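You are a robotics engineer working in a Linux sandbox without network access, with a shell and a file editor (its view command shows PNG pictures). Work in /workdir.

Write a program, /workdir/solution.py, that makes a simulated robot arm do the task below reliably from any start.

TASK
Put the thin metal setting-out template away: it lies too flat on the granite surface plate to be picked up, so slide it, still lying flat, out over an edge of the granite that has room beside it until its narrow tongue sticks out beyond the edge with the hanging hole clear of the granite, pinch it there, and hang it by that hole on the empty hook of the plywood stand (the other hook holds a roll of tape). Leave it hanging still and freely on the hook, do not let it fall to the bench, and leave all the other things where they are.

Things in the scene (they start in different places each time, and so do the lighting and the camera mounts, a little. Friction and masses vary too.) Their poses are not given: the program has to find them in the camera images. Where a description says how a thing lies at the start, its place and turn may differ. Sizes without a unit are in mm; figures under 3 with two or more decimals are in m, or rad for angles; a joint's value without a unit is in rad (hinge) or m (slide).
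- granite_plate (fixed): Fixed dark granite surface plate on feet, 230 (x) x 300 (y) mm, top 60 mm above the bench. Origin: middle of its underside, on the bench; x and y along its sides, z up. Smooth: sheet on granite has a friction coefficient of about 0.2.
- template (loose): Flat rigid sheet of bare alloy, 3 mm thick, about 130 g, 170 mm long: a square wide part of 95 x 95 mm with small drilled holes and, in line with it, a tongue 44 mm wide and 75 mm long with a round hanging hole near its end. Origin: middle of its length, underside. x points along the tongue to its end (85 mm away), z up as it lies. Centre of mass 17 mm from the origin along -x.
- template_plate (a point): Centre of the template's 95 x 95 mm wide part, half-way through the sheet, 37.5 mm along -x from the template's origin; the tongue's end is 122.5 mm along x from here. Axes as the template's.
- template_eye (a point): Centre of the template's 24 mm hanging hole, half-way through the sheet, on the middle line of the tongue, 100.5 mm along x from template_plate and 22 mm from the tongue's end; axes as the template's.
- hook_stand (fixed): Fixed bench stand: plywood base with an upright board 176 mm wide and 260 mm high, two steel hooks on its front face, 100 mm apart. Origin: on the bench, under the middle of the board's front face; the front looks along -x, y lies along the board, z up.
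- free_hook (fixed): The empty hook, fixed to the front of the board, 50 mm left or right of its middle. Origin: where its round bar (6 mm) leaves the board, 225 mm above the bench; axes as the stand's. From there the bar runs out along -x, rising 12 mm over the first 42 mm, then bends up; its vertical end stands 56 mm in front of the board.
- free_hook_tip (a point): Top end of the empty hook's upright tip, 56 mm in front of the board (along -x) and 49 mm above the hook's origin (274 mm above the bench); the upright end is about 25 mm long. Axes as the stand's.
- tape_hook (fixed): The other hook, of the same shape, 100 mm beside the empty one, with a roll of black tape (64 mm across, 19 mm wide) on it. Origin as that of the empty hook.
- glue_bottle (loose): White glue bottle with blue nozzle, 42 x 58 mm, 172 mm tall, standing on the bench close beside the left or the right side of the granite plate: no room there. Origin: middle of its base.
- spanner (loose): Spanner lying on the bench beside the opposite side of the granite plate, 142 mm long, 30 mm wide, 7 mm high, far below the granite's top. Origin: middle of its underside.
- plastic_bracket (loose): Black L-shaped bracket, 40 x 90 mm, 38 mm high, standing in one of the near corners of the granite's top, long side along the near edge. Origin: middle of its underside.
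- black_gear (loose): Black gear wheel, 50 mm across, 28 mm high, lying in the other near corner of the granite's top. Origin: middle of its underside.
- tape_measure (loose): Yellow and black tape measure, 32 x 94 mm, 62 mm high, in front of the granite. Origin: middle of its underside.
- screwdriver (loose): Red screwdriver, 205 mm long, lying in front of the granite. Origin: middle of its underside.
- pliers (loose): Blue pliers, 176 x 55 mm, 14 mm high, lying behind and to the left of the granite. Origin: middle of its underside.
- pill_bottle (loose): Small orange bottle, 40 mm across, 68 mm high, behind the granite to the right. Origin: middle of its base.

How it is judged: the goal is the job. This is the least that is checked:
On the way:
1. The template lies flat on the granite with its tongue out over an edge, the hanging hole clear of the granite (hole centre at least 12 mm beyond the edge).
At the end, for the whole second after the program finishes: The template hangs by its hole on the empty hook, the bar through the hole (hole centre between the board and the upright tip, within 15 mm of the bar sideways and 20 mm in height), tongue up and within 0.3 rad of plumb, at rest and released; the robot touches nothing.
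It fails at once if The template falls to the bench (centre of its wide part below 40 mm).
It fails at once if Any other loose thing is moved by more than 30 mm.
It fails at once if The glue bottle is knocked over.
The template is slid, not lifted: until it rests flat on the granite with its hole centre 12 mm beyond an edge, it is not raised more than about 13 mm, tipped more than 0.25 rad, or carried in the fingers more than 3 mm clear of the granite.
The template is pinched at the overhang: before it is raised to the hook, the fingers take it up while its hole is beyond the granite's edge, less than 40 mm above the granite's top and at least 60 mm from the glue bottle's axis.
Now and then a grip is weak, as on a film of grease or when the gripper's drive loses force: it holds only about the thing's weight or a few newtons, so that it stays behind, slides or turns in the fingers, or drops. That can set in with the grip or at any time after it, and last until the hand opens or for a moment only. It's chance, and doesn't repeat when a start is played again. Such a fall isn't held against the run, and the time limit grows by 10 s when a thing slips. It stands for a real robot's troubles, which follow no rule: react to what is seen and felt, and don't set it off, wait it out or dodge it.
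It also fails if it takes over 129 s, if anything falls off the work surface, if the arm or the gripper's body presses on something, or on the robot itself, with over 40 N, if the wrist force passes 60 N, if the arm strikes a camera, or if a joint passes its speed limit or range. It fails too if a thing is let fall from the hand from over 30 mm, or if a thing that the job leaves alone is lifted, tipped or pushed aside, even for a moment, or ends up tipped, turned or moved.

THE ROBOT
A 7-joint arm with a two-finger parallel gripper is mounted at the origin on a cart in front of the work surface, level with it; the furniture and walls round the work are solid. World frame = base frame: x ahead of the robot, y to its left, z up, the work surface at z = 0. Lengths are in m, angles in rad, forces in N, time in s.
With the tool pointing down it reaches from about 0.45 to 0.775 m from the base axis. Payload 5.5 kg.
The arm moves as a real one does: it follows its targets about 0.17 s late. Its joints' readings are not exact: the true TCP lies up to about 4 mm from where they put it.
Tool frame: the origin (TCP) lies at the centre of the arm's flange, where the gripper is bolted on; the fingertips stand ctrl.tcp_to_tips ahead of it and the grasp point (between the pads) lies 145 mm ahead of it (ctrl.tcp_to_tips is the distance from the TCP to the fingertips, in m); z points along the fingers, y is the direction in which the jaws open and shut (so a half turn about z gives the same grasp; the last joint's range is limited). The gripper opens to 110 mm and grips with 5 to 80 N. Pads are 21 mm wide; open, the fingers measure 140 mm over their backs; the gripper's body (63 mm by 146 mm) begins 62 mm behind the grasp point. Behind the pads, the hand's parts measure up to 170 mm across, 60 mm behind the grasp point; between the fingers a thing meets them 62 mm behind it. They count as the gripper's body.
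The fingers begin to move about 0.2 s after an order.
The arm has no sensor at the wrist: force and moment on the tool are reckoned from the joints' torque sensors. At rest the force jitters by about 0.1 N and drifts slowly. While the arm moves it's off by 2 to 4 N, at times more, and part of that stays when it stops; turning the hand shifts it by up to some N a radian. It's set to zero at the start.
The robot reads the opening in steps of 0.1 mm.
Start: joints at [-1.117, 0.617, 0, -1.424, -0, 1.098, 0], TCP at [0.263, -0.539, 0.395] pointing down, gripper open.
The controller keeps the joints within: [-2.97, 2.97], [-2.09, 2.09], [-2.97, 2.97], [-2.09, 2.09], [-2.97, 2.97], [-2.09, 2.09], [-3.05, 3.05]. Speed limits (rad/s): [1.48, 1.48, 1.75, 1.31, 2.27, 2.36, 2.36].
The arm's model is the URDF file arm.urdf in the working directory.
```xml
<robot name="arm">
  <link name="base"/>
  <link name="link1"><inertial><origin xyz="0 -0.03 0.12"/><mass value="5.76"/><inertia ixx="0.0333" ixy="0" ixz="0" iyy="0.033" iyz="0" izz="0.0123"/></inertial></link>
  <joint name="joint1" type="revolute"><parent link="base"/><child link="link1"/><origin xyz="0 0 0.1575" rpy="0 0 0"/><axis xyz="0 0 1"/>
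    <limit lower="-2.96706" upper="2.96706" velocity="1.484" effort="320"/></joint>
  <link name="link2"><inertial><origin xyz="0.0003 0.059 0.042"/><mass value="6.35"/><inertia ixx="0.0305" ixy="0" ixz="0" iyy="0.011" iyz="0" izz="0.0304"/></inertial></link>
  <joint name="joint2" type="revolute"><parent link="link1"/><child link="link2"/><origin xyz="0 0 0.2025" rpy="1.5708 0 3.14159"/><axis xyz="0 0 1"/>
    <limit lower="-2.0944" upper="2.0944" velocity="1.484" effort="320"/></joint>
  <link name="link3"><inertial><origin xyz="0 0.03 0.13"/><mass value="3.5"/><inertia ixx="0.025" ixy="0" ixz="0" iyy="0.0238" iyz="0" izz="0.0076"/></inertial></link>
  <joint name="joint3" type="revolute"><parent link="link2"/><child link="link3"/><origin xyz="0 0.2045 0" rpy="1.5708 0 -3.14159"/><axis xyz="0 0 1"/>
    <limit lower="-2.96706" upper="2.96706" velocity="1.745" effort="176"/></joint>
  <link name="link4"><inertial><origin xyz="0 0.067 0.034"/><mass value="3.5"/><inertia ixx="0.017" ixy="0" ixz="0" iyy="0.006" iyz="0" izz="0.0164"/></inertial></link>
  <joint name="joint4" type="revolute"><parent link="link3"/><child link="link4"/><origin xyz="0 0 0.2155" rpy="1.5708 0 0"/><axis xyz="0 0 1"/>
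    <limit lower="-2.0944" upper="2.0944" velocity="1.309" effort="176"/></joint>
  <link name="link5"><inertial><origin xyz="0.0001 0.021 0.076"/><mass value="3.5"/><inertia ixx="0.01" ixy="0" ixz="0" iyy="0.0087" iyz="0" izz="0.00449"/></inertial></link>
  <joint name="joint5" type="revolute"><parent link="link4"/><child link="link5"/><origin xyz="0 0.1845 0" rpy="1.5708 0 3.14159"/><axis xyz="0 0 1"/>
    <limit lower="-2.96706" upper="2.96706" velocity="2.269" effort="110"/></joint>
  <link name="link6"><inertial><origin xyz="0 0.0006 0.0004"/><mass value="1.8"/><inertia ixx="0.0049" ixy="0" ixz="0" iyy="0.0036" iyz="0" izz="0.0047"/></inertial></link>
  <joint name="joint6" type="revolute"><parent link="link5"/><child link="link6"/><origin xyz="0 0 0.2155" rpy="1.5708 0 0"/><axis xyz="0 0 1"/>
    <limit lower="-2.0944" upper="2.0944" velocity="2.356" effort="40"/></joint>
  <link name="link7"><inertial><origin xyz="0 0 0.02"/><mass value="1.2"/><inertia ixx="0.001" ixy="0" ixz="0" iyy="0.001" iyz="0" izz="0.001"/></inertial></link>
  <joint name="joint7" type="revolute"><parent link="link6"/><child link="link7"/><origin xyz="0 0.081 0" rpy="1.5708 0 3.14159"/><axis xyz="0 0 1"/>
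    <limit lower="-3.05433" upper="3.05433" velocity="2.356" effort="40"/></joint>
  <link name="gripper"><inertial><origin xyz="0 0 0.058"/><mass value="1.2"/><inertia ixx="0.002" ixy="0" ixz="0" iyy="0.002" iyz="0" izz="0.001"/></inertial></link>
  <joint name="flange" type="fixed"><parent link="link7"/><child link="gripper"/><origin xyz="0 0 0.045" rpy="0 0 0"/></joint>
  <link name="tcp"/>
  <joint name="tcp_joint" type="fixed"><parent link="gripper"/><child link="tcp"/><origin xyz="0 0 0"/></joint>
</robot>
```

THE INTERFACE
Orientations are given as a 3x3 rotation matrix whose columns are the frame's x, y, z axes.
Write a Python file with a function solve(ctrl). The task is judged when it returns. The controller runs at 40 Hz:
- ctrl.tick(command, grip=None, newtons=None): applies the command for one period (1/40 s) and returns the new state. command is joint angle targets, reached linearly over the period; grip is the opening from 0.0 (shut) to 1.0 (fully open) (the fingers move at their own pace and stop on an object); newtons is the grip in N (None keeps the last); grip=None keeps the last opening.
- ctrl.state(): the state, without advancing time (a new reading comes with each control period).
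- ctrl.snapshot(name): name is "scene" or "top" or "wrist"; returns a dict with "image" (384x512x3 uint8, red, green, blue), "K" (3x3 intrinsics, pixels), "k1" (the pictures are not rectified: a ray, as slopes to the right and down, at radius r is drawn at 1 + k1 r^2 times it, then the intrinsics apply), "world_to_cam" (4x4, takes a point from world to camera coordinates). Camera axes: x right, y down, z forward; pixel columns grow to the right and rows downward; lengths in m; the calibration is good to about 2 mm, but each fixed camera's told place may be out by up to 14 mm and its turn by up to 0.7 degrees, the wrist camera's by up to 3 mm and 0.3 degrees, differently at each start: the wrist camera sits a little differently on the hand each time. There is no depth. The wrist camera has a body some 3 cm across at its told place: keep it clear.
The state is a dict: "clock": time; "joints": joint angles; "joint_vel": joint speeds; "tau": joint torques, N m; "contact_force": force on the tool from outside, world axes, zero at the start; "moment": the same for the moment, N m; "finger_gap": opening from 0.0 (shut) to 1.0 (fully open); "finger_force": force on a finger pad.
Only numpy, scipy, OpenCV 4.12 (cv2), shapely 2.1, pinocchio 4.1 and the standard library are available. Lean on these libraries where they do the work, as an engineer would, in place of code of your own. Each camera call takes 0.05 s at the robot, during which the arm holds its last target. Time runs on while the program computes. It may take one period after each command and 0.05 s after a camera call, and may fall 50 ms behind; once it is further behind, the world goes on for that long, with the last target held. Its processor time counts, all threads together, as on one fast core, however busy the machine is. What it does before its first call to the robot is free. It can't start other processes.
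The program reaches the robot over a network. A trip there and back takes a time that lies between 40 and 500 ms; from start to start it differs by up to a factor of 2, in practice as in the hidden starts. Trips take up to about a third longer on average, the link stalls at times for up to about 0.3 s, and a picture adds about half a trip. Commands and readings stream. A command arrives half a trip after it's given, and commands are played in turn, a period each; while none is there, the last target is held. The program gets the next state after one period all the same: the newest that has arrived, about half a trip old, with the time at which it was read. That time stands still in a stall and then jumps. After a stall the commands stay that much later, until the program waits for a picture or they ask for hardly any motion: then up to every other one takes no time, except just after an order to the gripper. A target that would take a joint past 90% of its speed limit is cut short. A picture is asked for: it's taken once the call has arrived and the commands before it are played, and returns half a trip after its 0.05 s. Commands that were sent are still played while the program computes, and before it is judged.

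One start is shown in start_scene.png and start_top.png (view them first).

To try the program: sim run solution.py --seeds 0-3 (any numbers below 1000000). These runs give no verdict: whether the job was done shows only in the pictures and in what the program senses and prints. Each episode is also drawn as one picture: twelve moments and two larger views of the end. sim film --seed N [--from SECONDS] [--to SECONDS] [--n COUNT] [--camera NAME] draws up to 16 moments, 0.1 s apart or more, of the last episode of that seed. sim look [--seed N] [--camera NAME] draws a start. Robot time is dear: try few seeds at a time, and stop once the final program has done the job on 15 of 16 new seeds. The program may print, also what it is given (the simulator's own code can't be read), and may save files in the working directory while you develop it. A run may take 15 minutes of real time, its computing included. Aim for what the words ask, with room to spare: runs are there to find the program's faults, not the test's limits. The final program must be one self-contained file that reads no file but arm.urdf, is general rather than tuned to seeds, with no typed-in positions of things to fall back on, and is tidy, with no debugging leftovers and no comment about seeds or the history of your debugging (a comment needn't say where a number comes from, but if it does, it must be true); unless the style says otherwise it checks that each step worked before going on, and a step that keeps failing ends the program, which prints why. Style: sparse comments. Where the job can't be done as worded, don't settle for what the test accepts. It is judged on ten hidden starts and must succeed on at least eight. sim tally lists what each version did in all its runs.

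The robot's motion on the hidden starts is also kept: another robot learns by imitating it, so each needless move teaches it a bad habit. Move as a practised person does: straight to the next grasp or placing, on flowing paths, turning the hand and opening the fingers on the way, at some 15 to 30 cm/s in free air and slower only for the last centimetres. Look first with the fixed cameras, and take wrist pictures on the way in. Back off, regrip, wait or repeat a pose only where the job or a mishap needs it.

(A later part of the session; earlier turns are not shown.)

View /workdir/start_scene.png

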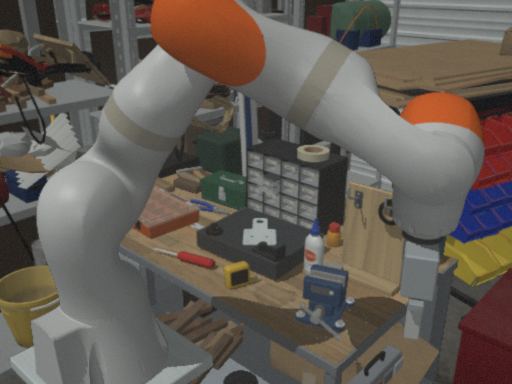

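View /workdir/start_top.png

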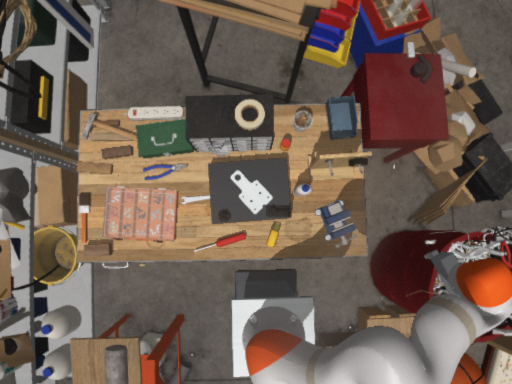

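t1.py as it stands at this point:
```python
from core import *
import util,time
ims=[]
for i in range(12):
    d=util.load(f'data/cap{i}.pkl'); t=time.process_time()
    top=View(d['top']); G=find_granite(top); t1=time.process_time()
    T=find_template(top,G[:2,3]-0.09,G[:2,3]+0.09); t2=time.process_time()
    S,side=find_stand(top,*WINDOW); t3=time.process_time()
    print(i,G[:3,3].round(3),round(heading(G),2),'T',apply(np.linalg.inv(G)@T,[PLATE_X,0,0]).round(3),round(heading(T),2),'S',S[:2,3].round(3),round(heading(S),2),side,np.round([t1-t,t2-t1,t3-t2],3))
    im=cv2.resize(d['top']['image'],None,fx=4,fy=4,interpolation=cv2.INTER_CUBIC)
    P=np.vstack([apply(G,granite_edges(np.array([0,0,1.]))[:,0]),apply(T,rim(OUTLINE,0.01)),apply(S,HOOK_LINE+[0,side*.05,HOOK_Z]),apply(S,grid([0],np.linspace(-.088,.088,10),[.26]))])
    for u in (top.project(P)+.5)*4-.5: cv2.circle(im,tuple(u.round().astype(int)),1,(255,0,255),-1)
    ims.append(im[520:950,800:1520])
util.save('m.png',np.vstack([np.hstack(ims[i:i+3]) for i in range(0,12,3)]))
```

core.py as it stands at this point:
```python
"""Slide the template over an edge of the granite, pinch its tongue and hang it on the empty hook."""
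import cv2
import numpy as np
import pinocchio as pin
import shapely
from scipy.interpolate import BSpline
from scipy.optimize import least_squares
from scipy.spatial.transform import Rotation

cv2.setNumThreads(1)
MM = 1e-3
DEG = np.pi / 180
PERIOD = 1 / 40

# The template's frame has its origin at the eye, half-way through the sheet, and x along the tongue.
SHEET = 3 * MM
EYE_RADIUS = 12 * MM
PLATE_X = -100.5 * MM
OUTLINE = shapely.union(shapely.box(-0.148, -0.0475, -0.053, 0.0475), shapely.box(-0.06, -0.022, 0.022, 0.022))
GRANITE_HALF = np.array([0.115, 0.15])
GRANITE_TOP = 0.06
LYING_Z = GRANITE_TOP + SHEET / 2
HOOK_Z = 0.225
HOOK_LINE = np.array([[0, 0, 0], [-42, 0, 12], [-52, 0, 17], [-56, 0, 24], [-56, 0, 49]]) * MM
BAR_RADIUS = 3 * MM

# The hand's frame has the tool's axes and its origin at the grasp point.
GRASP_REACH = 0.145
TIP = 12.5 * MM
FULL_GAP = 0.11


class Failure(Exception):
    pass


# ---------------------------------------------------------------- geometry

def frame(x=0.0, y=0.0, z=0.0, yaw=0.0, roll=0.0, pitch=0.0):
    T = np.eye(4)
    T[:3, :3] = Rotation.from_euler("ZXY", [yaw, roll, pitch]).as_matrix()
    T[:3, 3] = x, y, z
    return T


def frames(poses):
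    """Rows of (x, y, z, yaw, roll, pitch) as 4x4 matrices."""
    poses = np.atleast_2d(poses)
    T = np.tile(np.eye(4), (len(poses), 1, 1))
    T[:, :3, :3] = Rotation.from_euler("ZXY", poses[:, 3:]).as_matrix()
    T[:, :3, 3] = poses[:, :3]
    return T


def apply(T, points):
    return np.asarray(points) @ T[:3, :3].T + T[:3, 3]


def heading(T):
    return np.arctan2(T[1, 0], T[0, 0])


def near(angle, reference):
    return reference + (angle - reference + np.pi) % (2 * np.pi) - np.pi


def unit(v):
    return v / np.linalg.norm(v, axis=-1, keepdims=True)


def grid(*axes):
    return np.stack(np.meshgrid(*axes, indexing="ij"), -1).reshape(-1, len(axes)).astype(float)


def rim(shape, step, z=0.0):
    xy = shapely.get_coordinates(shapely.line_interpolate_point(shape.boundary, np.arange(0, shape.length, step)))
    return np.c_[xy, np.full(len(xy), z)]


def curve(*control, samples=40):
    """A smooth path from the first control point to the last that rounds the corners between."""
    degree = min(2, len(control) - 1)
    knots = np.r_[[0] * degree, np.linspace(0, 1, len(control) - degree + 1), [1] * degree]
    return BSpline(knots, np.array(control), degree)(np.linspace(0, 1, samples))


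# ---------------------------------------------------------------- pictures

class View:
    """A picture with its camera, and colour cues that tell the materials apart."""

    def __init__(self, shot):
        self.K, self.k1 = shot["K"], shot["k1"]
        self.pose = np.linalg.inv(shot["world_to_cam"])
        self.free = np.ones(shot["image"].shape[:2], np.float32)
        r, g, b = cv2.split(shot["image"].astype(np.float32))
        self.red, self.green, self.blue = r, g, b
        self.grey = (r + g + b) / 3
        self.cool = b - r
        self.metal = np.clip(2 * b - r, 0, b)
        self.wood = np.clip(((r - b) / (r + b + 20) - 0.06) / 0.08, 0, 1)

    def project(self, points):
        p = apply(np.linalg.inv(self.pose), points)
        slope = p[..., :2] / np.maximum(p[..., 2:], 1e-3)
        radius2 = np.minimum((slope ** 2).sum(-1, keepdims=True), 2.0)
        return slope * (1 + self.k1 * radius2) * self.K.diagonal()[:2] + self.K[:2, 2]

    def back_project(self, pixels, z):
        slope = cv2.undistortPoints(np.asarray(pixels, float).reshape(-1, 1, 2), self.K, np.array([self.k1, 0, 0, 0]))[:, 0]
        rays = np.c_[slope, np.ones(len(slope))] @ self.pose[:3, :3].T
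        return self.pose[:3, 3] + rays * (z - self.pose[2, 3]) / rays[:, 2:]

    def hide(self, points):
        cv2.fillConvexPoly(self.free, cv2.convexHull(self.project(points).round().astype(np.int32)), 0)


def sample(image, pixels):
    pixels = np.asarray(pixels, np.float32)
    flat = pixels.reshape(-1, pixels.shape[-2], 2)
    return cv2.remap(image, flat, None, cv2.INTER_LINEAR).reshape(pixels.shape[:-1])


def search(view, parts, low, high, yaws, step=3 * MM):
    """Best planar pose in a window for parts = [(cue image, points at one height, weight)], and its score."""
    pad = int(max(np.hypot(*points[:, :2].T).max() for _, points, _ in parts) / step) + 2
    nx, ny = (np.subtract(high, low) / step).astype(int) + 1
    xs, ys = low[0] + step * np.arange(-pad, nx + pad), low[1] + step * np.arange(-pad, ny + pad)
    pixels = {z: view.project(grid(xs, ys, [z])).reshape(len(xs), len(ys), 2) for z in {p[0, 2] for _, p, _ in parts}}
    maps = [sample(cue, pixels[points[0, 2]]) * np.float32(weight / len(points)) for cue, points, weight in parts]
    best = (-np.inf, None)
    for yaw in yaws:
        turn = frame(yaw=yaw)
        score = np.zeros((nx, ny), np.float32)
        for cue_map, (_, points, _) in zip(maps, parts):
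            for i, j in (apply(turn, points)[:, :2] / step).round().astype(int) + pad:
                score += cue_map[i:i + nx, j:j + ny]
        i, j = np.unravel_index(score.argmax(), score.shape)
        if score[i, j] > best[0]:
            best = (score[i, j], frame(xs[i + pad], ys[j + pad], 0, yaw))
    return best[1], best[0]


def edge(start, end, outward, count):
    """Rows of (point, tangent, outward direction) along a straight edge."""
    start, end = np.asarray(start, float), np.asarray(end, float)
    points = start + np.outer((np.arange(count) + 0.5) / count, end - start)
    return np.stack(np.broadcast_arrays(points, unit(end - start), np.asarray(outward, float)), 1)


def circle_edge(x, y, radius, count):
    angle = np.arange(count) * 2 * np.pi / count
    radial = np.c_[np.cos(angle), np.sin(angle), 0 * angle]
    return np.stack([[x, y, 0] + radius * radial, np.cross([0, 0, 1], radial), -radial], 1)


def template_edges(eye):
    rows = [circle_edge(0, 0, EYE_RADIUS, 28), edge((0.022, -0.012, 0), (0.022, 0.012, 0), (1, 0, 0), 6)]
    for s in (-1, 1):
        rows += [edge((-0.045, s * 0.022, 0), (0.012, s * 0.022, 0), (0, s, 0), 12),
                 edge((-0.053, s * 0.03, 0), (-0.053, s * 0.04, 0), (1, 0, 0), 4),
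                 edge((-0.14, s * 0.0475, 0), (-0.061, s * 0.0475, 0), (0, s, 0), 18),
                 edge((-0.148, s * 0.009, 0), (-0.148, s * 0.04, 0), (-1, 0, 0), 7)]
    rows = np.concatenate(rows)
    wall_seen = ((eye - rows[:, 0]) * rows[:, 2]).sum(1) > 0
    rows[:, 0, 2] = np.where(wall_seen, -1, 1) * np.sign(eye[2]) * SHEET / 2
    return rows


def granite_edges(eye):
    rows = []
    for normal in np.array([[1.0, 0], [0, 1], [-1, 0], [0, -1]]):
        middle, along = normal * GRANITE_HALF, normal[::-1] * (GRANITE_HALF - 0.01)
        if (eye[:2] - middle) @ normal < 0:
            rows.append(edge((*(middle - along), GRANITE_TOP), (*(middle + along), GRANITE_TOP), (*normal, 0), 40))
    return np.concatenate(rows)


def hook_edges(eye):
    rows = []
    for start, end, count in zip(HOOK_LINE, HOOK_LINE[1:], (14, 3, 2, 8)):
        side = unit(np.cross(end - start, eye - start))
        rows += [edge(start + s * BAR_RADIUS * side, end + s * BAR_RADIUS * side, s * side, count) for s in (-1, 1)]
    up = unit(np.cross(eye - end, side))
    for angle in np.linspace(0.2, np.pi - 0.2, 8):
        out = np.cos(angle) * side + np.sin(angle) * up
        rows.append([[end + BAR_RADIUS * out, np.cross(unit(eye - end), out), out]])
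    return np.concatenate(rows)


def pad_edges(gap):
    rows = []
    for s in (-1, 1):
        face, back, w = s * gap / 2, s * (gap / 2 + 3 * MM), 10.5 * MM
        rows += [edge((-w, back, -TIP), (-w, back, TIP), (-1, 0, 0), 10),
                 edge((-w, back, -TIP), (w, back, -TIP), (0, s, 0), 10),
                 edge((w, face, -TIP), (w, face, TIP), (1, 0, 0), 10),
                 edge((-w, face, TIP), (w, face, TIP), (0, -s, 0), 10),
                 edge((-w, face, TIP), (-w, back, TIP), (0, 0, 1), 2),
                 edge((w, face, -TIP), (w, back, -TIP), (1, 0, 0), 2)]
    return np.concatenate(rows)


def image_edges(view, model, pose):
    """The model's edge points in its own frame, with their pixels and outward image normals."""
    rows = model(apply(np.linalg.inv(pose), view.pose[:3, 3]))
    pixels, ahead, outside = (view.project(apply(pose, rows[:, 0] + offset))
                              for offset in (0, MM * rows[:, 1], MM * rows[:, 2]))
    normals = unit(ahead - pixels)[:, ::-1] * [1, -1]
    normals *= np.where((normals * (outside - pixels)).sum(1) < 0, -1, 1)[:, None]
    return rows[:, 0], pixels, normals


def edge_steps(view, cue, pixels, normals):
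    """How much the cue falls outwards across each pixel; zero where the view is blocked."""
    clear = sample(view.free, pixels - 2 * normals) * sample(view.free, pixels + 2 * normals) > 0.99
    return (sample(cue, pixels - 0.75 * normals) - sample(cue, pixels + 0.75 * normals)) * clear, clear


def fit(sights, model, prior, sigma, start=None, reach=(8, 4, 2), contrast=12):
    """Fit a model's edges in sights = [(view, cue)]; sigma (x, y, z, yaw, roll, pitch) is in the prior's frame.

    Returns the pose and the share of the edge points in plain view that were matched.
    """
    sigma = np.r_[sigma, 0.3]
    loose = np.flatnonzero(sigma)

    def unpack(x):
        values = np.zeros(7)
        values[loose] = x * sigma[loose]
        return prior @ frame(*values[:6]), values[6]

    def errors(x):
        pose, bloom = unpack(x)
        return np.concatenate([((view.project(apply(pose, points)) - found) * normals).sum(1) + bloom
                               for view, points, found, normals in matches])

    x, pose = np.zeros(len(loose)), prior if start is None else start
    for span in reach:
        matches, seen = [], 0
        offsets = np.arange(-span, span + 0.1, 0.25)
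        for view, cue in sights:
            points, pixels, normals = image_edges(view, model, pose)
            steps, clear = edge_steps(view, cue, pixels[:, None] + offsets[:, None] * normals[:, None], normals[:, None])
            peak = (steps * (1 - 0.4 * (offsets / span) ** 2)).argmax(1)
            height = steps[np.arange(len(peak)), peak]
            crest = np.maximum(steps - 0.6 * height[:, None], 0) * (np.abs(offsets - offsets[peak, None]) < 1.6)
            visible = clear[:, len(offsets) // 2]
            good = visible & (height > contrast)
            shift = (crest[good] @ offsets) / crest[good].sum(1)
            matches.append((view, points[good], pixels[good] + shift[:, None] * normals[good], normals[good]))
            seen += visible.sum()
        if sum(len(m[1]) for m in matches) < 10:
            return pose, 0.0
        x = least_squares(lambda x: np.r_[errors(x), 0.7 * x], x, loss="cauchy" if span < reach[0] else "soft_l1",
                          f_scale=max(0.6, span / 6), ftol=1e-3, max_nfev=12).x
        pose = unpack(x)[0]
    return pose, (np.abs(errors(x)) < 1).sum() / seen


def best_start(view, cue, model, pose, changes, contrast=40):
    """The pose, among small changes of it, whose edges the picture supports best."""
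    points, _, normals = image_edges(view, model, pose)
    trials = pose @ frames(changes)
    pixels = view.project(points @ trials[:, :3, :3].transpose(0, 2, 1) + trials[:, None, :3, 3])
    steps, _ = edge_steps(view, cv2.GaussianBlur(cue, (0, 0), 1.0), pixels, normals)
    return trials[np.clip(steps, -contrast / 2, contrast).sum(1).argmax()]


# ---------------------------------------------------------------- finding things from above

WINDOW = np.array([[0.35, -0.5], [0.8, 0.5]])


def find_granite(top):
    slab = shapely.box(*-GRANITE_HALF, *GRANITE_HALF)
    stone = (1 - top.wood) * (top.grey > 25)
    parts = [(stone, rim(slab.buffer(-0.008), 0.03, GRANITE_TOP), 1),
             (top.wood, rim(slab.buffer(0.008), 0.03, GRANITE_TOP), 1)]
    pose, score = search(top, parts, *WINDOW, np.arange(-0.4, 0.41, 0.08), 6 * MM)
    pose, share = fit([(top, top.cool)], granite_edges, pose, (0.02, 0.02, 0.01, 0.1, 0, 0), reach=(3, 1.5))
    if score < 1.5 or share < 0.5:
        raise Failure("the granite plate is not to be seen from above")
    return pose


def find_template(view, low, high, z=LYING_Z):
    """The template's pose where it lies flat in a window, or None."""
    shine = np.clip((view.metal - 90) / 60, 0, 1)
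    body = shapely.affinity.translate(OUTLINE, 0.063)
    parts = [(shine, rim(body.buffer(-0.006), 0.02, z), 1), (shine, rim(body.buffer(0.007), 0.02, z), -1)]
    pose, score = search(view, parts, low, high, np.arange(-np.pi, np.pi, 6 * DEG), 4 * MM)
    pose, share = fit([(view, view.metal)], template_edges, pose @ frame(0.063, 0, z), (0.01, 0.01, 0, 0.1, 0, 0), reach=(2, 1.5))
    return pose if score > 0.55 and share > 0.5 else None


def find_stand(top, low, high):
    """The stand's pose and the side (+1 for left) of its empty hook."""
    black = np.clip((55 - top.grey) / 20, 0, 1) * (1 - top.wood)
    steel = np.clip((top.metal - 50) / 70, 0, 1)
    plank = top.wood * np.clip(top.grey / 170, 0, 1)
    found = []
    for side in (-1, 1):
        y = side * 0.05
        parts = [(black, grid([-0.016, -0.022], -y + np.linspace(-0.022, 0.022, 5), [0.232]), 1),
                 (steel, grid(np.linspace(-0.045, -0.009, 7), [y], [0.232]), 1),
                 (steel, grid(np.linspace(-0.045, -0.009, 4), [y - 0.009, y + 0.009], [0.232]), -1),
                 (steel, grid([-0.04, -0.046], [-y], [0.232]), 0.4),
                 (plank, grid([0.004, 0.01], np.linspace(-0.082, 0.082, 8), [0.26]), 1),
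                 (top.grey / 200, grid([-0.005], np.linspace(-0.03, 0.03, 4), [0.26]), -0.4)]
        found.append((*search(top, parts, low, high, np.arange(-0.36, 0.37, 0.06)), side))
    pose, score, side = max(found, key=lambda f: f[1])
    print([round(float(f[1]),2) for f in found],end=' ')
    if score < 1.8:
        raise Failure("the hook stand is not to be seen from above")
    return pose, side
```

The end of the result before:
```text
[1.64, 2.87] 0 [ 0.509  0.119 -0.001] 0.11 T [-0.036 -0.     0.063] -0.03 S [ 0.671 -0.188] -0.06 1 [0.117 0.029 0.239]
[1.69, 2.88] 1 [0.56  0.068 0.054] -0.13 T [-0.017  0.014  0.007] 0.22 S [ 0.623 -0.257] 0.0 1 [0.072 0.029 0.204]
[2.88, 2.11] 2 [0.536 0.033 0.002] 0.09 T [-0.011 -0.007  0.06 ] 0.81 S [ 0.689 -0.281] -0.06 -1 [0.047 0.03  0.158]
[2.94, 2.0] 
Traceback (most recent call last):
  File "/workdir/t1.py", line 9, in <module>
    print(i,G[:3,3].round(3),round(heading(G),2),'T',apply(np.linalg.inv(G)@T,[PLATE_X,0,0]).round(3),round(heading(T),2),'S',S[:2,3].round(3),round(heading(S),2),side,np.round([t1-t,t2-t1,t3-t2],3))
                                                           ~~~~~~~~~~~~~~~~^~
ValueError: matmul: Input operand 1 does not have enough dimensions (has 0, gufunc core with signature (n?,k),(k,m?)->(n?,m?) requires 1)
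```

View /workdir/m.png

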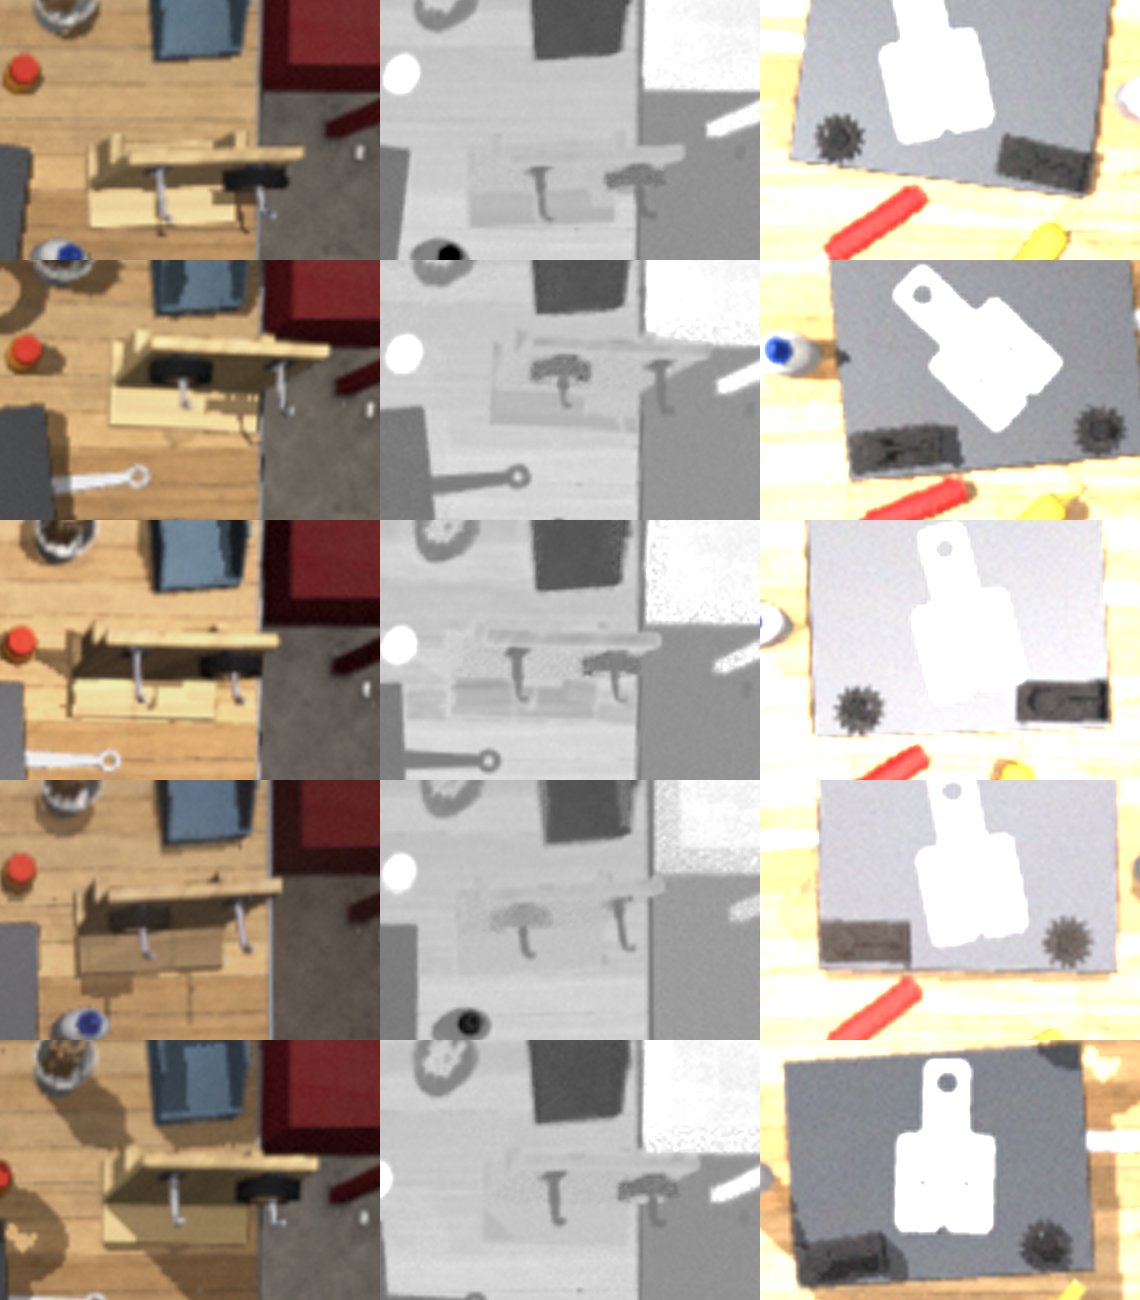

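```bash
cd /workdir; python - <<'E'
s=open('core.py').read()
s=s.replace("shine = np.clip((view.metal - 90) / 60, 0, 1)","shine = np.minimum(view.metal / 220, 1)").replace("score > 0.55 and share","score > 0.25 and share").replace("(0.02, 0.02, 0.01, 0.1, 0, 0), reach=(3, 1.5)","(0.02, 0.02, 0, 0.1, 0, 0), reach=(3, 1.5)")
open('core.py','w').write(s)
E
python t1.py
```

View /workdir/m.png

```text
[1.64, 2.87] 0 [0.509 0.119 0.   ] 0.11 T [-0.036 -0.     0.062] -0.03 S [ 0.671 -0.188] -0.06 1 [0.141 0.054 0.26 ]
[1.69, 2.88] 1 [0.564 0.068 0.   ] -0.13 T [-0.021  0.014  0.062] 0.22 S [ 0.623 -0.257] 0.0 1 [0.054 0.031 0.16 ]
[2.88, 2.11] 2 [0.536 0.033 0.   ] 0.09 T [-0.011 -0.007  0.062] 0.81 S [ 0.689 -0.281] -0.06 -1 [0.048 0.03  0.164]
[2.94, 2.0] 3 [0.563 0.09  0.   ] -0.07 T [-0.041  0.011  0.062] 0.03 S [ 0.641 -0.218] 0.06 -1 [0.041 0.03  0.161]
[1.76, 2.74] 4 [0.526 0.1   0.   ] -0.11 T [-0.025  0.01   0.062] -0.6 S [ 0.617 -0.206] 0.0 1 [0.045 0.032 0.133]
[1.74, 2.98] 5 [0.53  0.063 0.   ] 0.03 T [-0.026 -0.011  0.062] 0.24 S [ 0.656 -0.233] 0.0 1 [0.056 0.057 0.151]
[2.29, 1.72] 6 [0.554 0.053 0.   ] -0.01 T [-0.033 -0.005  0.062] 0.19 S [ 0.665 -0.236] 0.06 -1 [0.054 0.06  0.153]
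[1.85, 3.0] 7 [0.572 0.07  0.   ] -0.06 T [-0.034  0.005  0.062] 0.42 S [ 0.65  -0.269] 0.0 1 [0.055 0.045 0.179]
[3.06, 2.15] 8 [0.562 0.078 0.   ] -0.03 T [-0.026 -0.01   0.062] 0.45 S [ 0.683 -0.239] -0.06 -1 [0.028 0.03  0.138]
[1.85, 3.0] 9 [0.554 0.092 0.   ] 0.06 T [-0.018  0.003  0.062] 0.69 S [ 0.686 -0.26 ] 0.18 1 [0.056 0.031 0.179]
[1.99, 3.02] 10 [0.552 0.078 0.   ] -0.09 T [-0.027 -0.041  0.062] 0.43 S [ 0.656 -0.263] 0.0 1 [0.04  0.03  0.164]
[1.82, 3.17] 11 [0.505 0.082 0.   ] 0.06 T [-0.018 -0.005  0.062] -0.02 S [ 0.653 -0.272] 0.0 1 [0.04  0.031 0.15 ]
```

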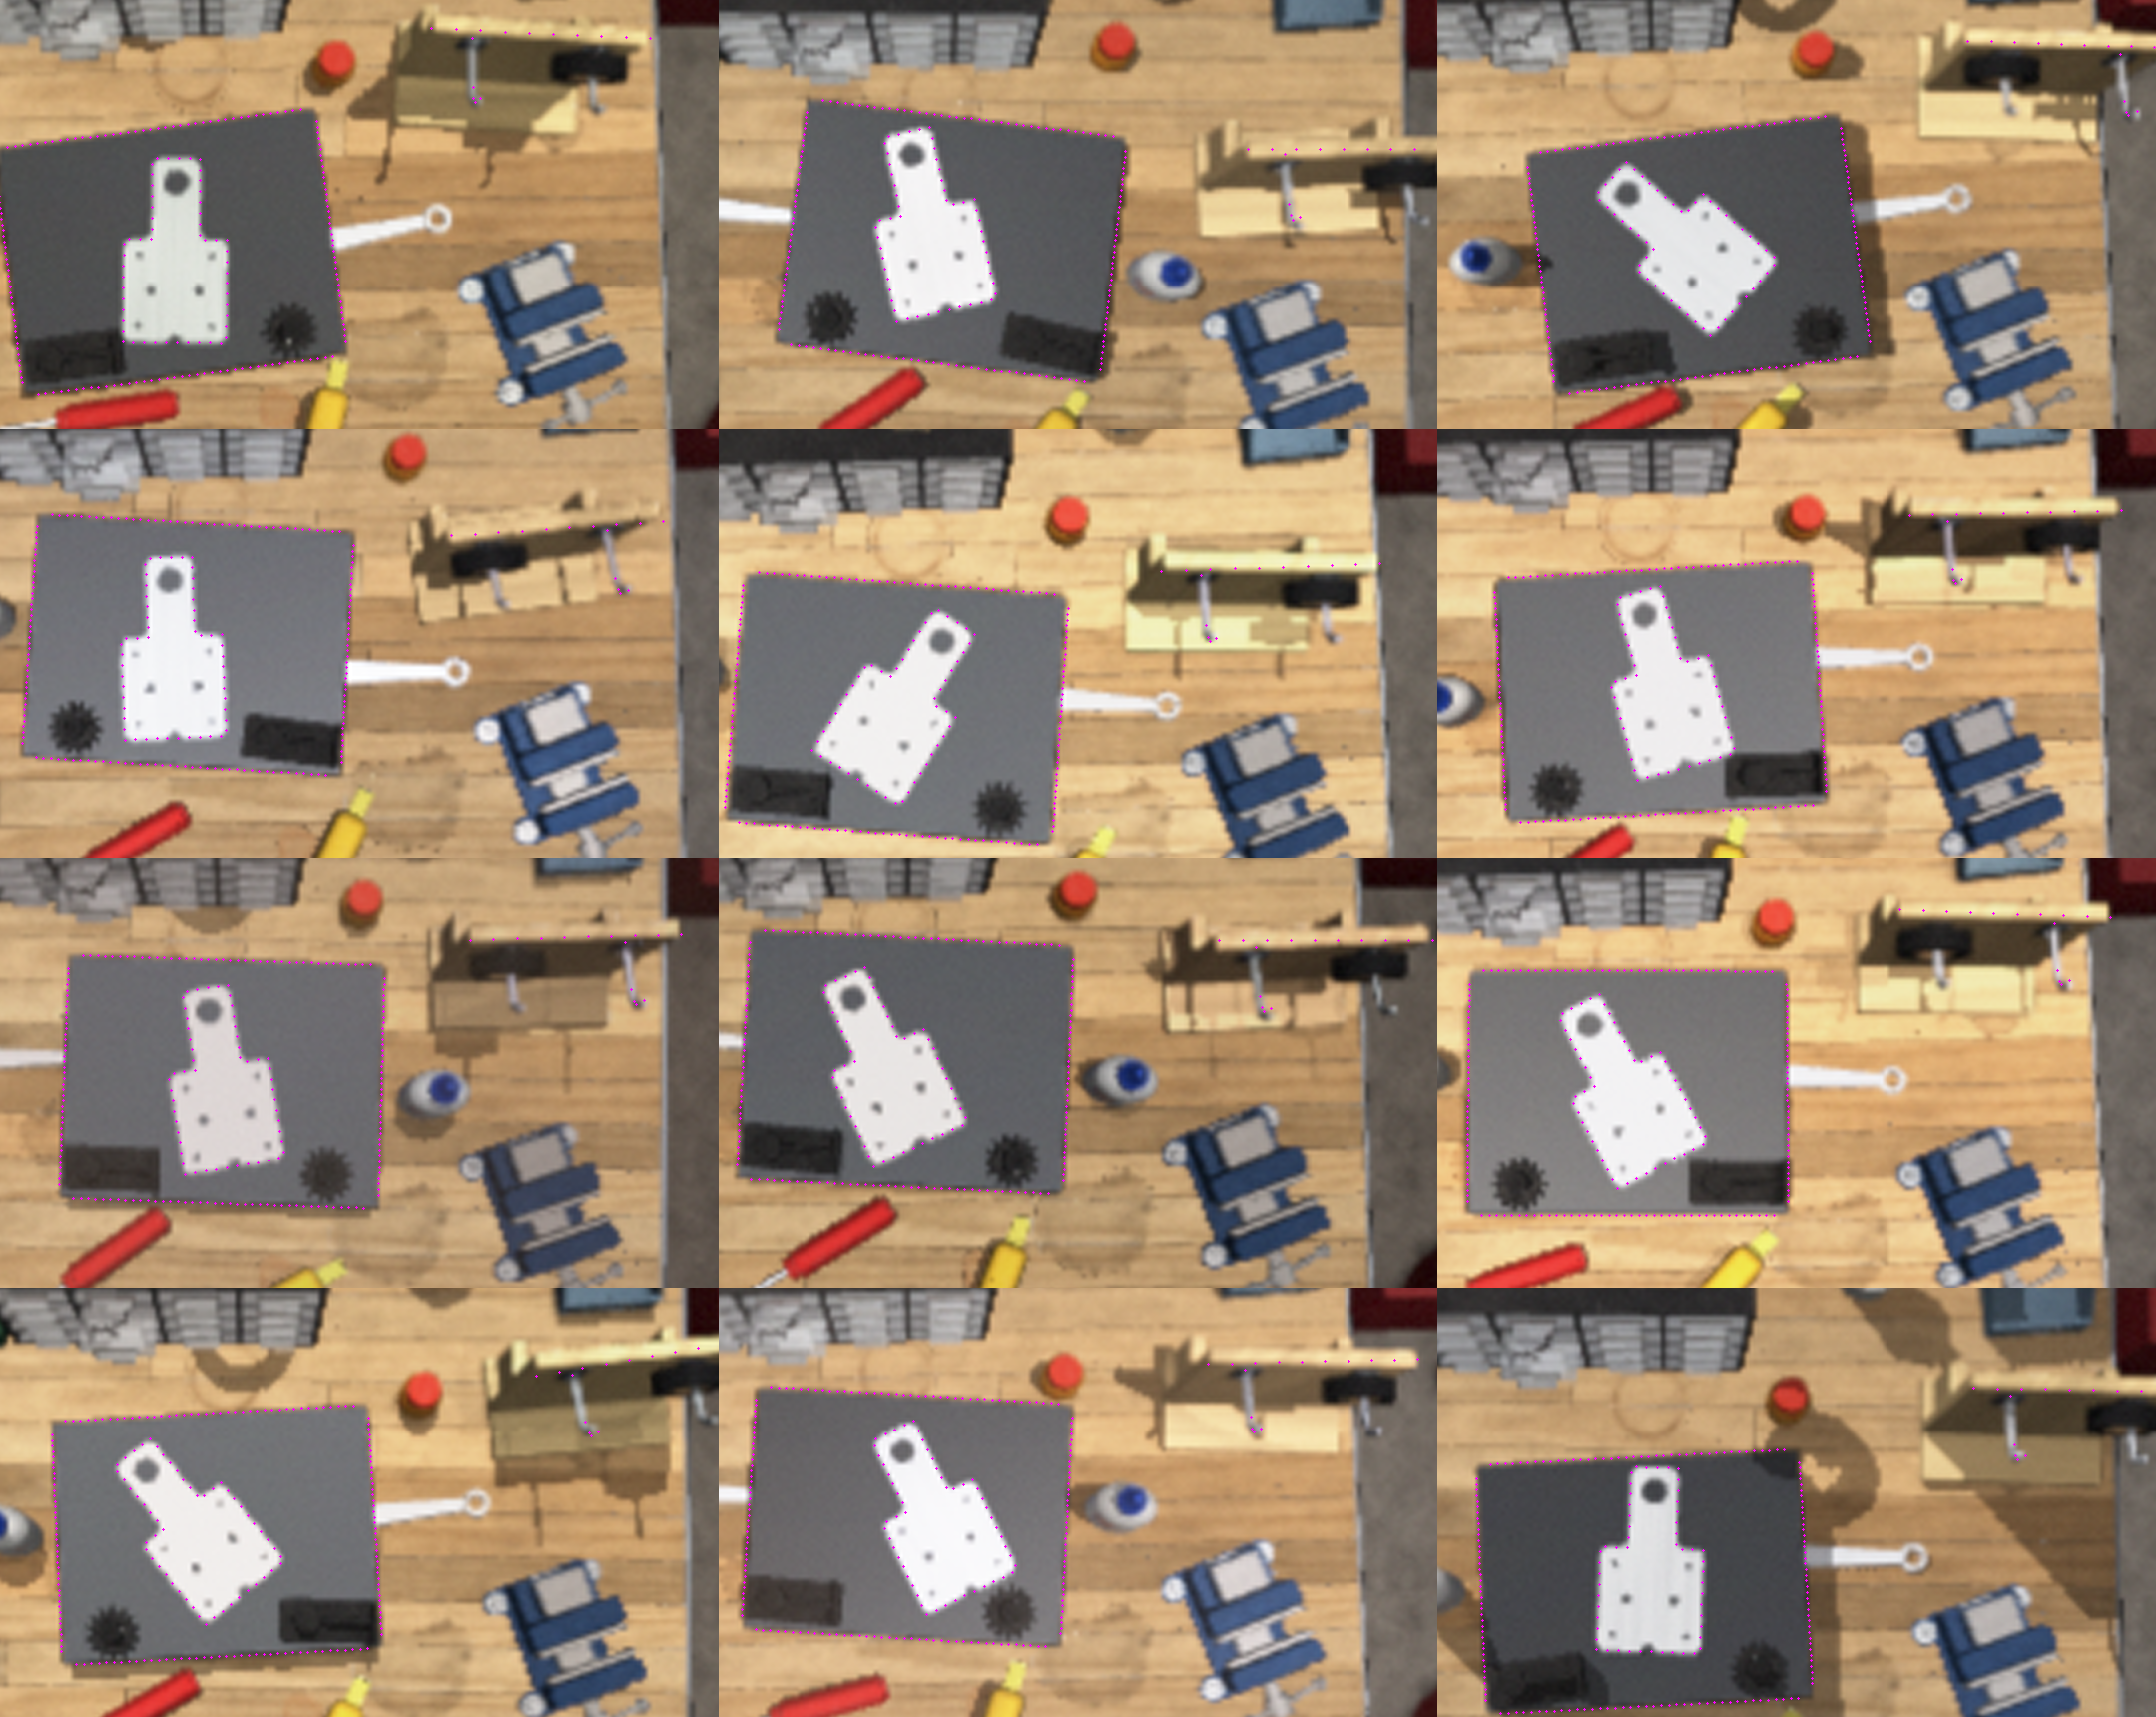

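```bash
cd /workdir; cat > arm.py <<'E'
from core import *

# ---------------------------------------------------------------- the arm

JOINT_RANGE = np.array([2.97, 2.09, 2.97, 2.09, 2.97, 2.09, 3.05])
JOINT_SPEED = np.array([1.48, 1.48, 1.75, 1.31, 2.27, 2.36, 2.36])
ELBOW = -0.6  # joint 3: an elbow leaning left keeps the wrist off its singularity at the hook
# With the camera toward the robot, these two wrist postures leave joint 7 room to turn left and right.
POSTURE = {1: np.array([0.5, 0.7, ELBOW, -1.6, 0.4, 1.0, 2.9]), -1: np.array([0.5, 0.7, ELBOW, -1.6, -2.7, -1.0, 0.0])}


def hand_frames(hands):
    """A hand pose is (x, y, z, yaw, roll, lean): the camera's side faces yaw, and the fingers lean that way."""
    return frames(np.atleast_2d(hands) * [1, 1, 1, 1, 1, -1] + [0, 0, 0, 0, 0, np.pi])


class Kinematics:
    def __init__(self):
        self.model = pin.buildModelFromUrdf("arm.urdf")
        self.data = self.model.createData()
        self.tcp = self.model.getFrameId("tcp")
        self.to_hand = frame(z=GRASP_REACH)

    def hand(self, q):
        pin.framesForwardKinematics(self.model, self.data, q)
        return self.data.oMf[self.tcp].homogeneous @ self.to_hand

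    def joints(self, hands, q):
        """Joint angles along a path of hand poses, each solved from the one before."""
        path = []
        for goal in hand_frames(hands) @ np.linalg.inv(self.to_hand):
            q = q.copy()
            q[2] = ELBOW
            for _ in range(40):
                jacobian = pin.computeFrameJacobian(self.model, self.data, q, self.tcp, pin.LOCAL_WORLD_ALIGNED)
                jacobian[:, 2] = 0
                now = pin.updateFramePlacement(self.model, self.data, self.tcp)
                error = np.concatenate([goal[:3, 3] - now.translation, pin.log3(goal[:3, :3] @ now.rotation.T)])
                if np.abs(error).max() < 2e-5:
                    break
                step = jacobian.T @ np.linalg.solve(jacobian @ jacobian.T + 1e-6 * np.eye(6), error)
                q += step * min(1, 0.3 / np.abs(step).max())
            else:
                raise Failure(f"the hand cannot reach {goal[:3, 3].round(3)}")
            if (np.abs(q) > JOINT_RANGE - 0.02).any():
                raise Failure(f"a joint would leave its range: {q.round(2)}")
            path.append(q)
        return np.array(path)
E
cat > t2.py <<'E'
from arm import *
np.set_printoptions(precision=2,suppress=True,linewidth=150)
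k=Kinematics(); q0=np.array([-1.117, 0.617, 0, -1.424, -0, 1.098, 0])
for side,yaw in ((1,-2.95),(-1,-np.pi)):
  for p in ([0.48,0.05],[0.56,0.11]):
    q1=k.joints([*p,0.22,yaw,0,0],POSTURE[side])[0]; print(side,q1, k.joints([*p,0.075,yaw,0,0],q1)[0])
    for s in np.linspace(0,1,9):
        H=k.hand(q0+(q1-q0)*s); print('   ',H[:3,3],H[:3,2],apply(H,[-.076,0,-.125]))
E
python t2.py
```

```text
1 [ 0.57  0.49 -0.6  -1.83  0.34  0.93  2.77] [ 0.57  0.79 -0.6  -1.88  0.69  0.69  2.5 ]
    [ 0.26 -0.54  0.25] [ 0. -0. -1.] [ 0.3  -0.61  0.38]
    [ 0.34 -0.48  0.24] [-0.01  0.   -1.  ] [ 0.35 -0.55  0.37]
    [ 0.4  -0.41  0.24] [-0.02  0.01 -1.  ] [ 0.4  -0.49  0.36]
    [ 0.44 -0.33  0.23] [-0.02  0.   -1.  ] [ 0.43 -0.41  0.36]
    [ 0.47 -0.26  0.23] [-0.03  0.   -1.  ] [ 0.45 -0.33  0.35]
    [ 0.49 -0.18  0.22] [-0.02 -0.   -1.  ] [ 0.45 -0.24  0.35]
    [ 0.5  -0.1   0.22] [-0.02 -0.01 -1.  ] [ 0.44 -0.14  0.35]
    [ 0.5  -0.02  0.22] [-0.01 -0.   -1.  ] [ 0.43 -0.05  0.35]
    [0.48 0.05 0.22] [ 0.  0. -1.] [0.41 0.04 0.34]
1 [ 0.6   0.67 -0.6  -1.55  0.42  1.05  2.84] [ 0.6   0.92 -0.6  -1.6   0.65  0.83  2.68]
    [ 0.26 -0.54  0.25] [ 0. -0. -1.] [ 0.3  -0.61  0.38]
    [ 0.35 -0.48  0.24] [-0.01  0.01 -1.  ] [ 0.36 -0.56  0.37]
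    [ 0.42 -0.42  0.23] [-0.01  0.02 -1.  ] [ 0.42 -0.49  0.36]
    [ 0.47 -0.34  0.23] [-0.02  0.02 -1.  ] [ 0.46 -0.42  0.35]
    [ 0.52 -0.26  0.22] [-0.03  0.02 -1.  ] [ 0.49 -0.33  0.35]
    [ 0.55 -0.17  0.22] [-0.03  0.01 -1.  ] [ 0.51 -0.23  0.35]
    [ 0.57 -0.07  0.22] [-0.02  0.01 -1.  ] [ 0.51 -0.12  0.34]
    [0.57 0.02 0.22] [-0.01  0.   -1.  ] [ 0.5  -0.01  0.34]
    [0.56 0.11 0.22] [ 0. -0. -1.] [0.49 0.1  0.35]
-1 [ 0.57  0.49 -0.6  -1.83 -2.8  -0.93 -0.18] [ 0.57  0.79 -0.6  -1.88 -2.46 -0.69 -0.45]
    [ 0.26 -0.54  0.25] [ 0. -0. -1.] [ 0.3  -0.61  0.38]
    [ 0.31 -0.58  0.26] [-0.11 -0.37 -0.92] [ 0.38 -0.58  0.39]
    [ 0.41 -0.59  0.3 ] [ 0.03 -0.65 -0.76] [ 0.48 -0.52  0.41]
    [ 0.54 -0.53  0.34] [ 0.33 -0.73 -0.6 ] [ 0.57 -0.41  0.42]
    [ 0.65 -0.41  0.35] [ 0.62 -0.56 -0.55] [ 0.62 -0.28  0.41]
    [ 0.7  -0.24  0.33] [ 0.75 -0.25 -0.61] [ 0.62 -0.14  0.38]
    [ 0.68 -0.09  0.29] [ 0.64  0.04 -0.77] [ 0.56 -0.03  0.35]
    [0.59 0.02 0.24] [ 0.34  0.14 -0.93] [0.48 0.03 0.34]
    [0.48 0.05 0.22] [ 0.  0. -1.] [0.4  0.05 0.34]
-1 [ 0.6   0.67 -0.6  -1.55 -2.73 -1.05 -0.11] [ 0.6   0.92 -0.6  -1.6  -2.49 -0.83 -0.27]
    [ 0.26 -0.54  0.25] [ 0. -0. -1.] [ 0.3  -0.61  0.38]
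    [ 0.32 -0.59  0.26] [-0.08 -0.38 -0.92] [ 0.39 -0.59  0.39]
    [ 0.44 -0.6   0.3 ] [ 0.08 -0.67 -0.74] [ 0.5  -0.53  0.42]
    [ 0.59 -0.54  0.34] [ 0.4  -0.72 -0.57] [ 0.61 -0.42  0.43]
    [ 0.72 -0.4   0.36] [ 0.7  -0.51 -0.5 ] [ 0.67 -0.27  0.42]
    [ 0.78 -0.22  0.34] [ 0.8  -0.17 -0.57] [ 0.68 -0.12  0.39]
    [ 0.75 -0.04  0.29] [ 0.66  0.12 -0.74] [0.63 0.   0.36]
    [0.67 0.07 0.24] [ 0.34  0.2  -0.92] [0.56 0.08 0.34]
    [0.56 0.11 0.22] [ 0. -0. -1.] [0.48 0.11 0.35]
```

```bash
cd /workdir; cat > t2.py <<'E'
from arm import *
np.set_printoptions(precision=2,suppress=True,linewidth=150)
k=Kinematics(); q0=np.array([-1.117, 0.617, 0, -1.424, -0, 1.098, 0])
for side,yaw in ((-1,-np.pi),):
  for p in ([0.48,0.05],[0.55,0.11],[0.55,0.02]):
    q1=k.joints([*p,0.24,yaw,0,0],POSTURE[side])[0]
    a=q0+(q1-q0)*0.33; b=q0+(q1-q0)*0.72
    a[[1,3]]=0.25,-1.9; b[[1,3]]=0.16,-2.0
    print()
    for q in curve(q0,a,b,q1,samples=13):
        H=k.hand(q); print('   ',H[:3,3],H[:3,2],apply(H,grid([-.01,.01],[-.07,.07],[TIP]))[:,2].min().round(3),q)
E
python t2.py
```

```text

    [ 0.26 -0.54  0.25] [ 0. -0. -1.] 0.238 [-1.12  0.62  0.   -1.42  0.    1.1   0.  ]
    [ 0.28 -0.54  0.28] [-0.1  -0.31 -0.94] 0.246 [-0.94  0.5  -0.06 -1.57 -0.3   0.88 -0.02]
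    [ 0.32 -0.54  0.32] [-0.04 -0.56 -0.83] 0.271 [-0.77  0.41 -0.12 -1.69 -0.58  0.67 -0.03]
    [ 0.38 -0.52  0.36] [ 0.14 -0.69 -0.71] 0.299 [-0.62  0.33 -0.18 -1.79 -0.84  0.49 -0.05]
    [ 0.45 -0.47  0.39] [ 0.36 -0.7  -0.61] 0.322 [-0.47  0.27 -0.23 -1.87 -1.08  0.31 -0.06]
    [ 0.51 -0.4   0.4 ] [ 0.56 -0.61 -0.56] 0.336 [-0.34  0.23 -0.27 -1.92 -1.29  0.16 -0.07]
    [ 0.55 -0.33  0.41] [ 0.7  -0.47 -0.54] 0.341 [-0.23  0.21 -0.32 -1.95 -1.49  0.01 -0.08]
    [ 0.59 -0.25  0.4 ] [ 0.78 -0.29 -0.56] 0.337 [-0.11  0.2  -0.36 -1.96 -1.68 -0.13 -0.09]
    [ 0.6  -0.17  0.38] [ 0.78 -0.09 -0.62] 0.321 [ 0.01  0.21 -0.4  -1.96 -1.89 -0.28 -0.1 ]
    [ 0.6  -0.08  0.35] [ 0.69  0.09 -0.72] 0.295 [ 0.14  0.24 -0.44 -1.94 -2.1  -0.43 -0.11]
    [ 0.57 -0.01  0.31] [ 0.51  0.2  -0.84] 0.264 [ 0.28  0.3  -0.49 -1.91 -2.33 -0.6  -0.13]
    [0.53 0.04 0.27] [ 0.26  0.18 -0.95] 0.237 [ 0.42  0.36 -0.55 -1.87 -2.58 -0.78 -0.14]
    [0.48 0.05 0.24] [ 0.  0. -1.] 0.227 [ 0.58  0.45 -0.6  -1.81 -2.84 -0.97 -0.15]

    [ 0.26 -0.54  0.25] [ 0. -0. -1.] 0.238 [-1.12  0.62  0.   -1.42  0.    1.1   0.  ]
    [ 0.28 -0.54  0.28] [-0.09 -0.32 -0.94] 0.246 [-0.93  0.5  -0.06 -1.57 -0.29  0.87 -0.01]
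    [ 0.33 -0.54  0.32] [-0.01 -0.56 -0.83] 0.272 [-0.76  0.41 -0.12 -1.69 -0.57  0.65 -0.02]
    [ 0.4  -0.51  0.36] [ 0.18 -0.68 -0.71] 0.3 [-0.6   0.33 -0.18 -1.79 -0.82  0.45 -0.03]
    [ 0.47 -0.46  0.39] [ 0.41 -0.68 -0.61] 0.323 [-0.46  0.27 -0.23 -1.87 -1.05  0.27 -0.03]
    [ 0.52 -0.39  0.4 ] [ 0.6  -0.57 -0.56] 0.336 [-0.33  0.23 -0.27 -1.92 -1.26  0.11 -0.04]
    [ 0.57 -0.31  0.41] [ 0.73 -0.41 -0.54] 0.342 [-0.21  0.21 -0.32 -1.95 -1.45 -0.04 -0.05]
    [ 0.6  -0.22  0.4 ] [ 0.8  -0.22 -0.56] 0.339 [-0.09  0.2  -0.36 -1.95 -1.63 -0.19 -0.05]
    [ 0.62 -0.13  0.39] [ 0.79 -0.   -0.61] 0.324 [ 0.03  0.23 -0.4  -1.93 -1.83 -0.34 -0.06]
    [ 0.62 -0.05  0.36] [ 0.69  0.18 -0.71] 0.3 [ 0.16  0.29 -0.44 -1.88 -2.05 -0.51 -0.06]
    [0.61 0.03 0.32] [ 0.49  0.28 -0.83] 0.269 [ 0.31  0.37 -0.49 -1.8  -2.27 -0.69 -0.07]
    [0.58 0.08 0.27] [ 0.23  0.23 -0.95] 0.241 [ 0.45  0.48 -0.55 -1.7  -2.51 -0.88 -0.08]
    [0.55 0.11 0.24] [ 0. -0. -1.] 0.228 [ 0.61  0.62 -0.6  -1.57 -2.76 -1.07 -0.09]

    [ 0.26 -0.54  0.25] [ 0. -0. -1.] 0.238 [-1.12  0.62  0.   -1.42  0.    1.1   0.  ]
    [ 0.27 -0.55  0.28] [-0.1  -0.31 -0.94] 0.246 [-0.95  0.5  -0.06 -1.57 -0.29  0.87 -0.03]
    [ 0.31 -0.55  0.32] [-0.03 -0.56 -0.83] 0.271 [-0.79  0.41 -0.12 -1.69 -0.57  0.66 -0.05]
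    [ 0.37 -0.53  0.36] [ 0.15 -0.69 -0.71] 0.3 [-0.65  0.33 -0.18 -1.79 -0.82  0.46 -0.07]
    [ 0.44 -0.48  0.39] [ 0.36 -0.7  -0.61] 0.322 [-0.52  0.27 -0.23 -1.87 -1.05  0.28 -0.09]
    [ 0.49 -0.42  0.4 ] [ 0.55 -0.62 -0.56] 0.336 [-0.4   0.23 -0.27 -1.92 -1.26  0.11 -0.11]
    [ 0.54 -0.35  0.41] [ 0.69 -0.47 -0.54] 0.342 [-0.29  0.21 -0.32 -1.95 -1.45 -0.03 -0.13]
    [ 0.58 -0.28  0.4 ] [ 0.78 -0.3  -0.56] 0.338 [-0.18  0.2  -0.36 -1.95 -1.64 -0.18 -0.15]
    [ 0.6  -0.2   0.39] [ 0.79 -0.09 -0.61] 0.324 [-0.07  0.23 -0.4  -1.93 -1.84 -0.33 -0.16]
    [ 0.61 -0.12  0.36] [ 0.7   0.09 -0.71] 0.3 [ 0.05  0.28 -0.44 -1.89 -2.05 -0.5  -0.18]
    [ 0.6  -0.05  0.32] [ 0.52  0.2  -0.83] 0.27 [ 0.18  0.36 -0.49 -1.82 -2.28 -0.68 -0.2 ]
    [ 0.58 -0.    0.27] [ 0.26  0.19 -0.95] 0.241 [ 0.32  0.47 -0.55 -1.72 -2.52 -0.86 -0.22]
    [0.55 0.02 0.24] [ 0. -0. -1.] 0.227 [ 0.46  0.6  -0.6  -1.6  -2.77 -1.06 -0.25]
```

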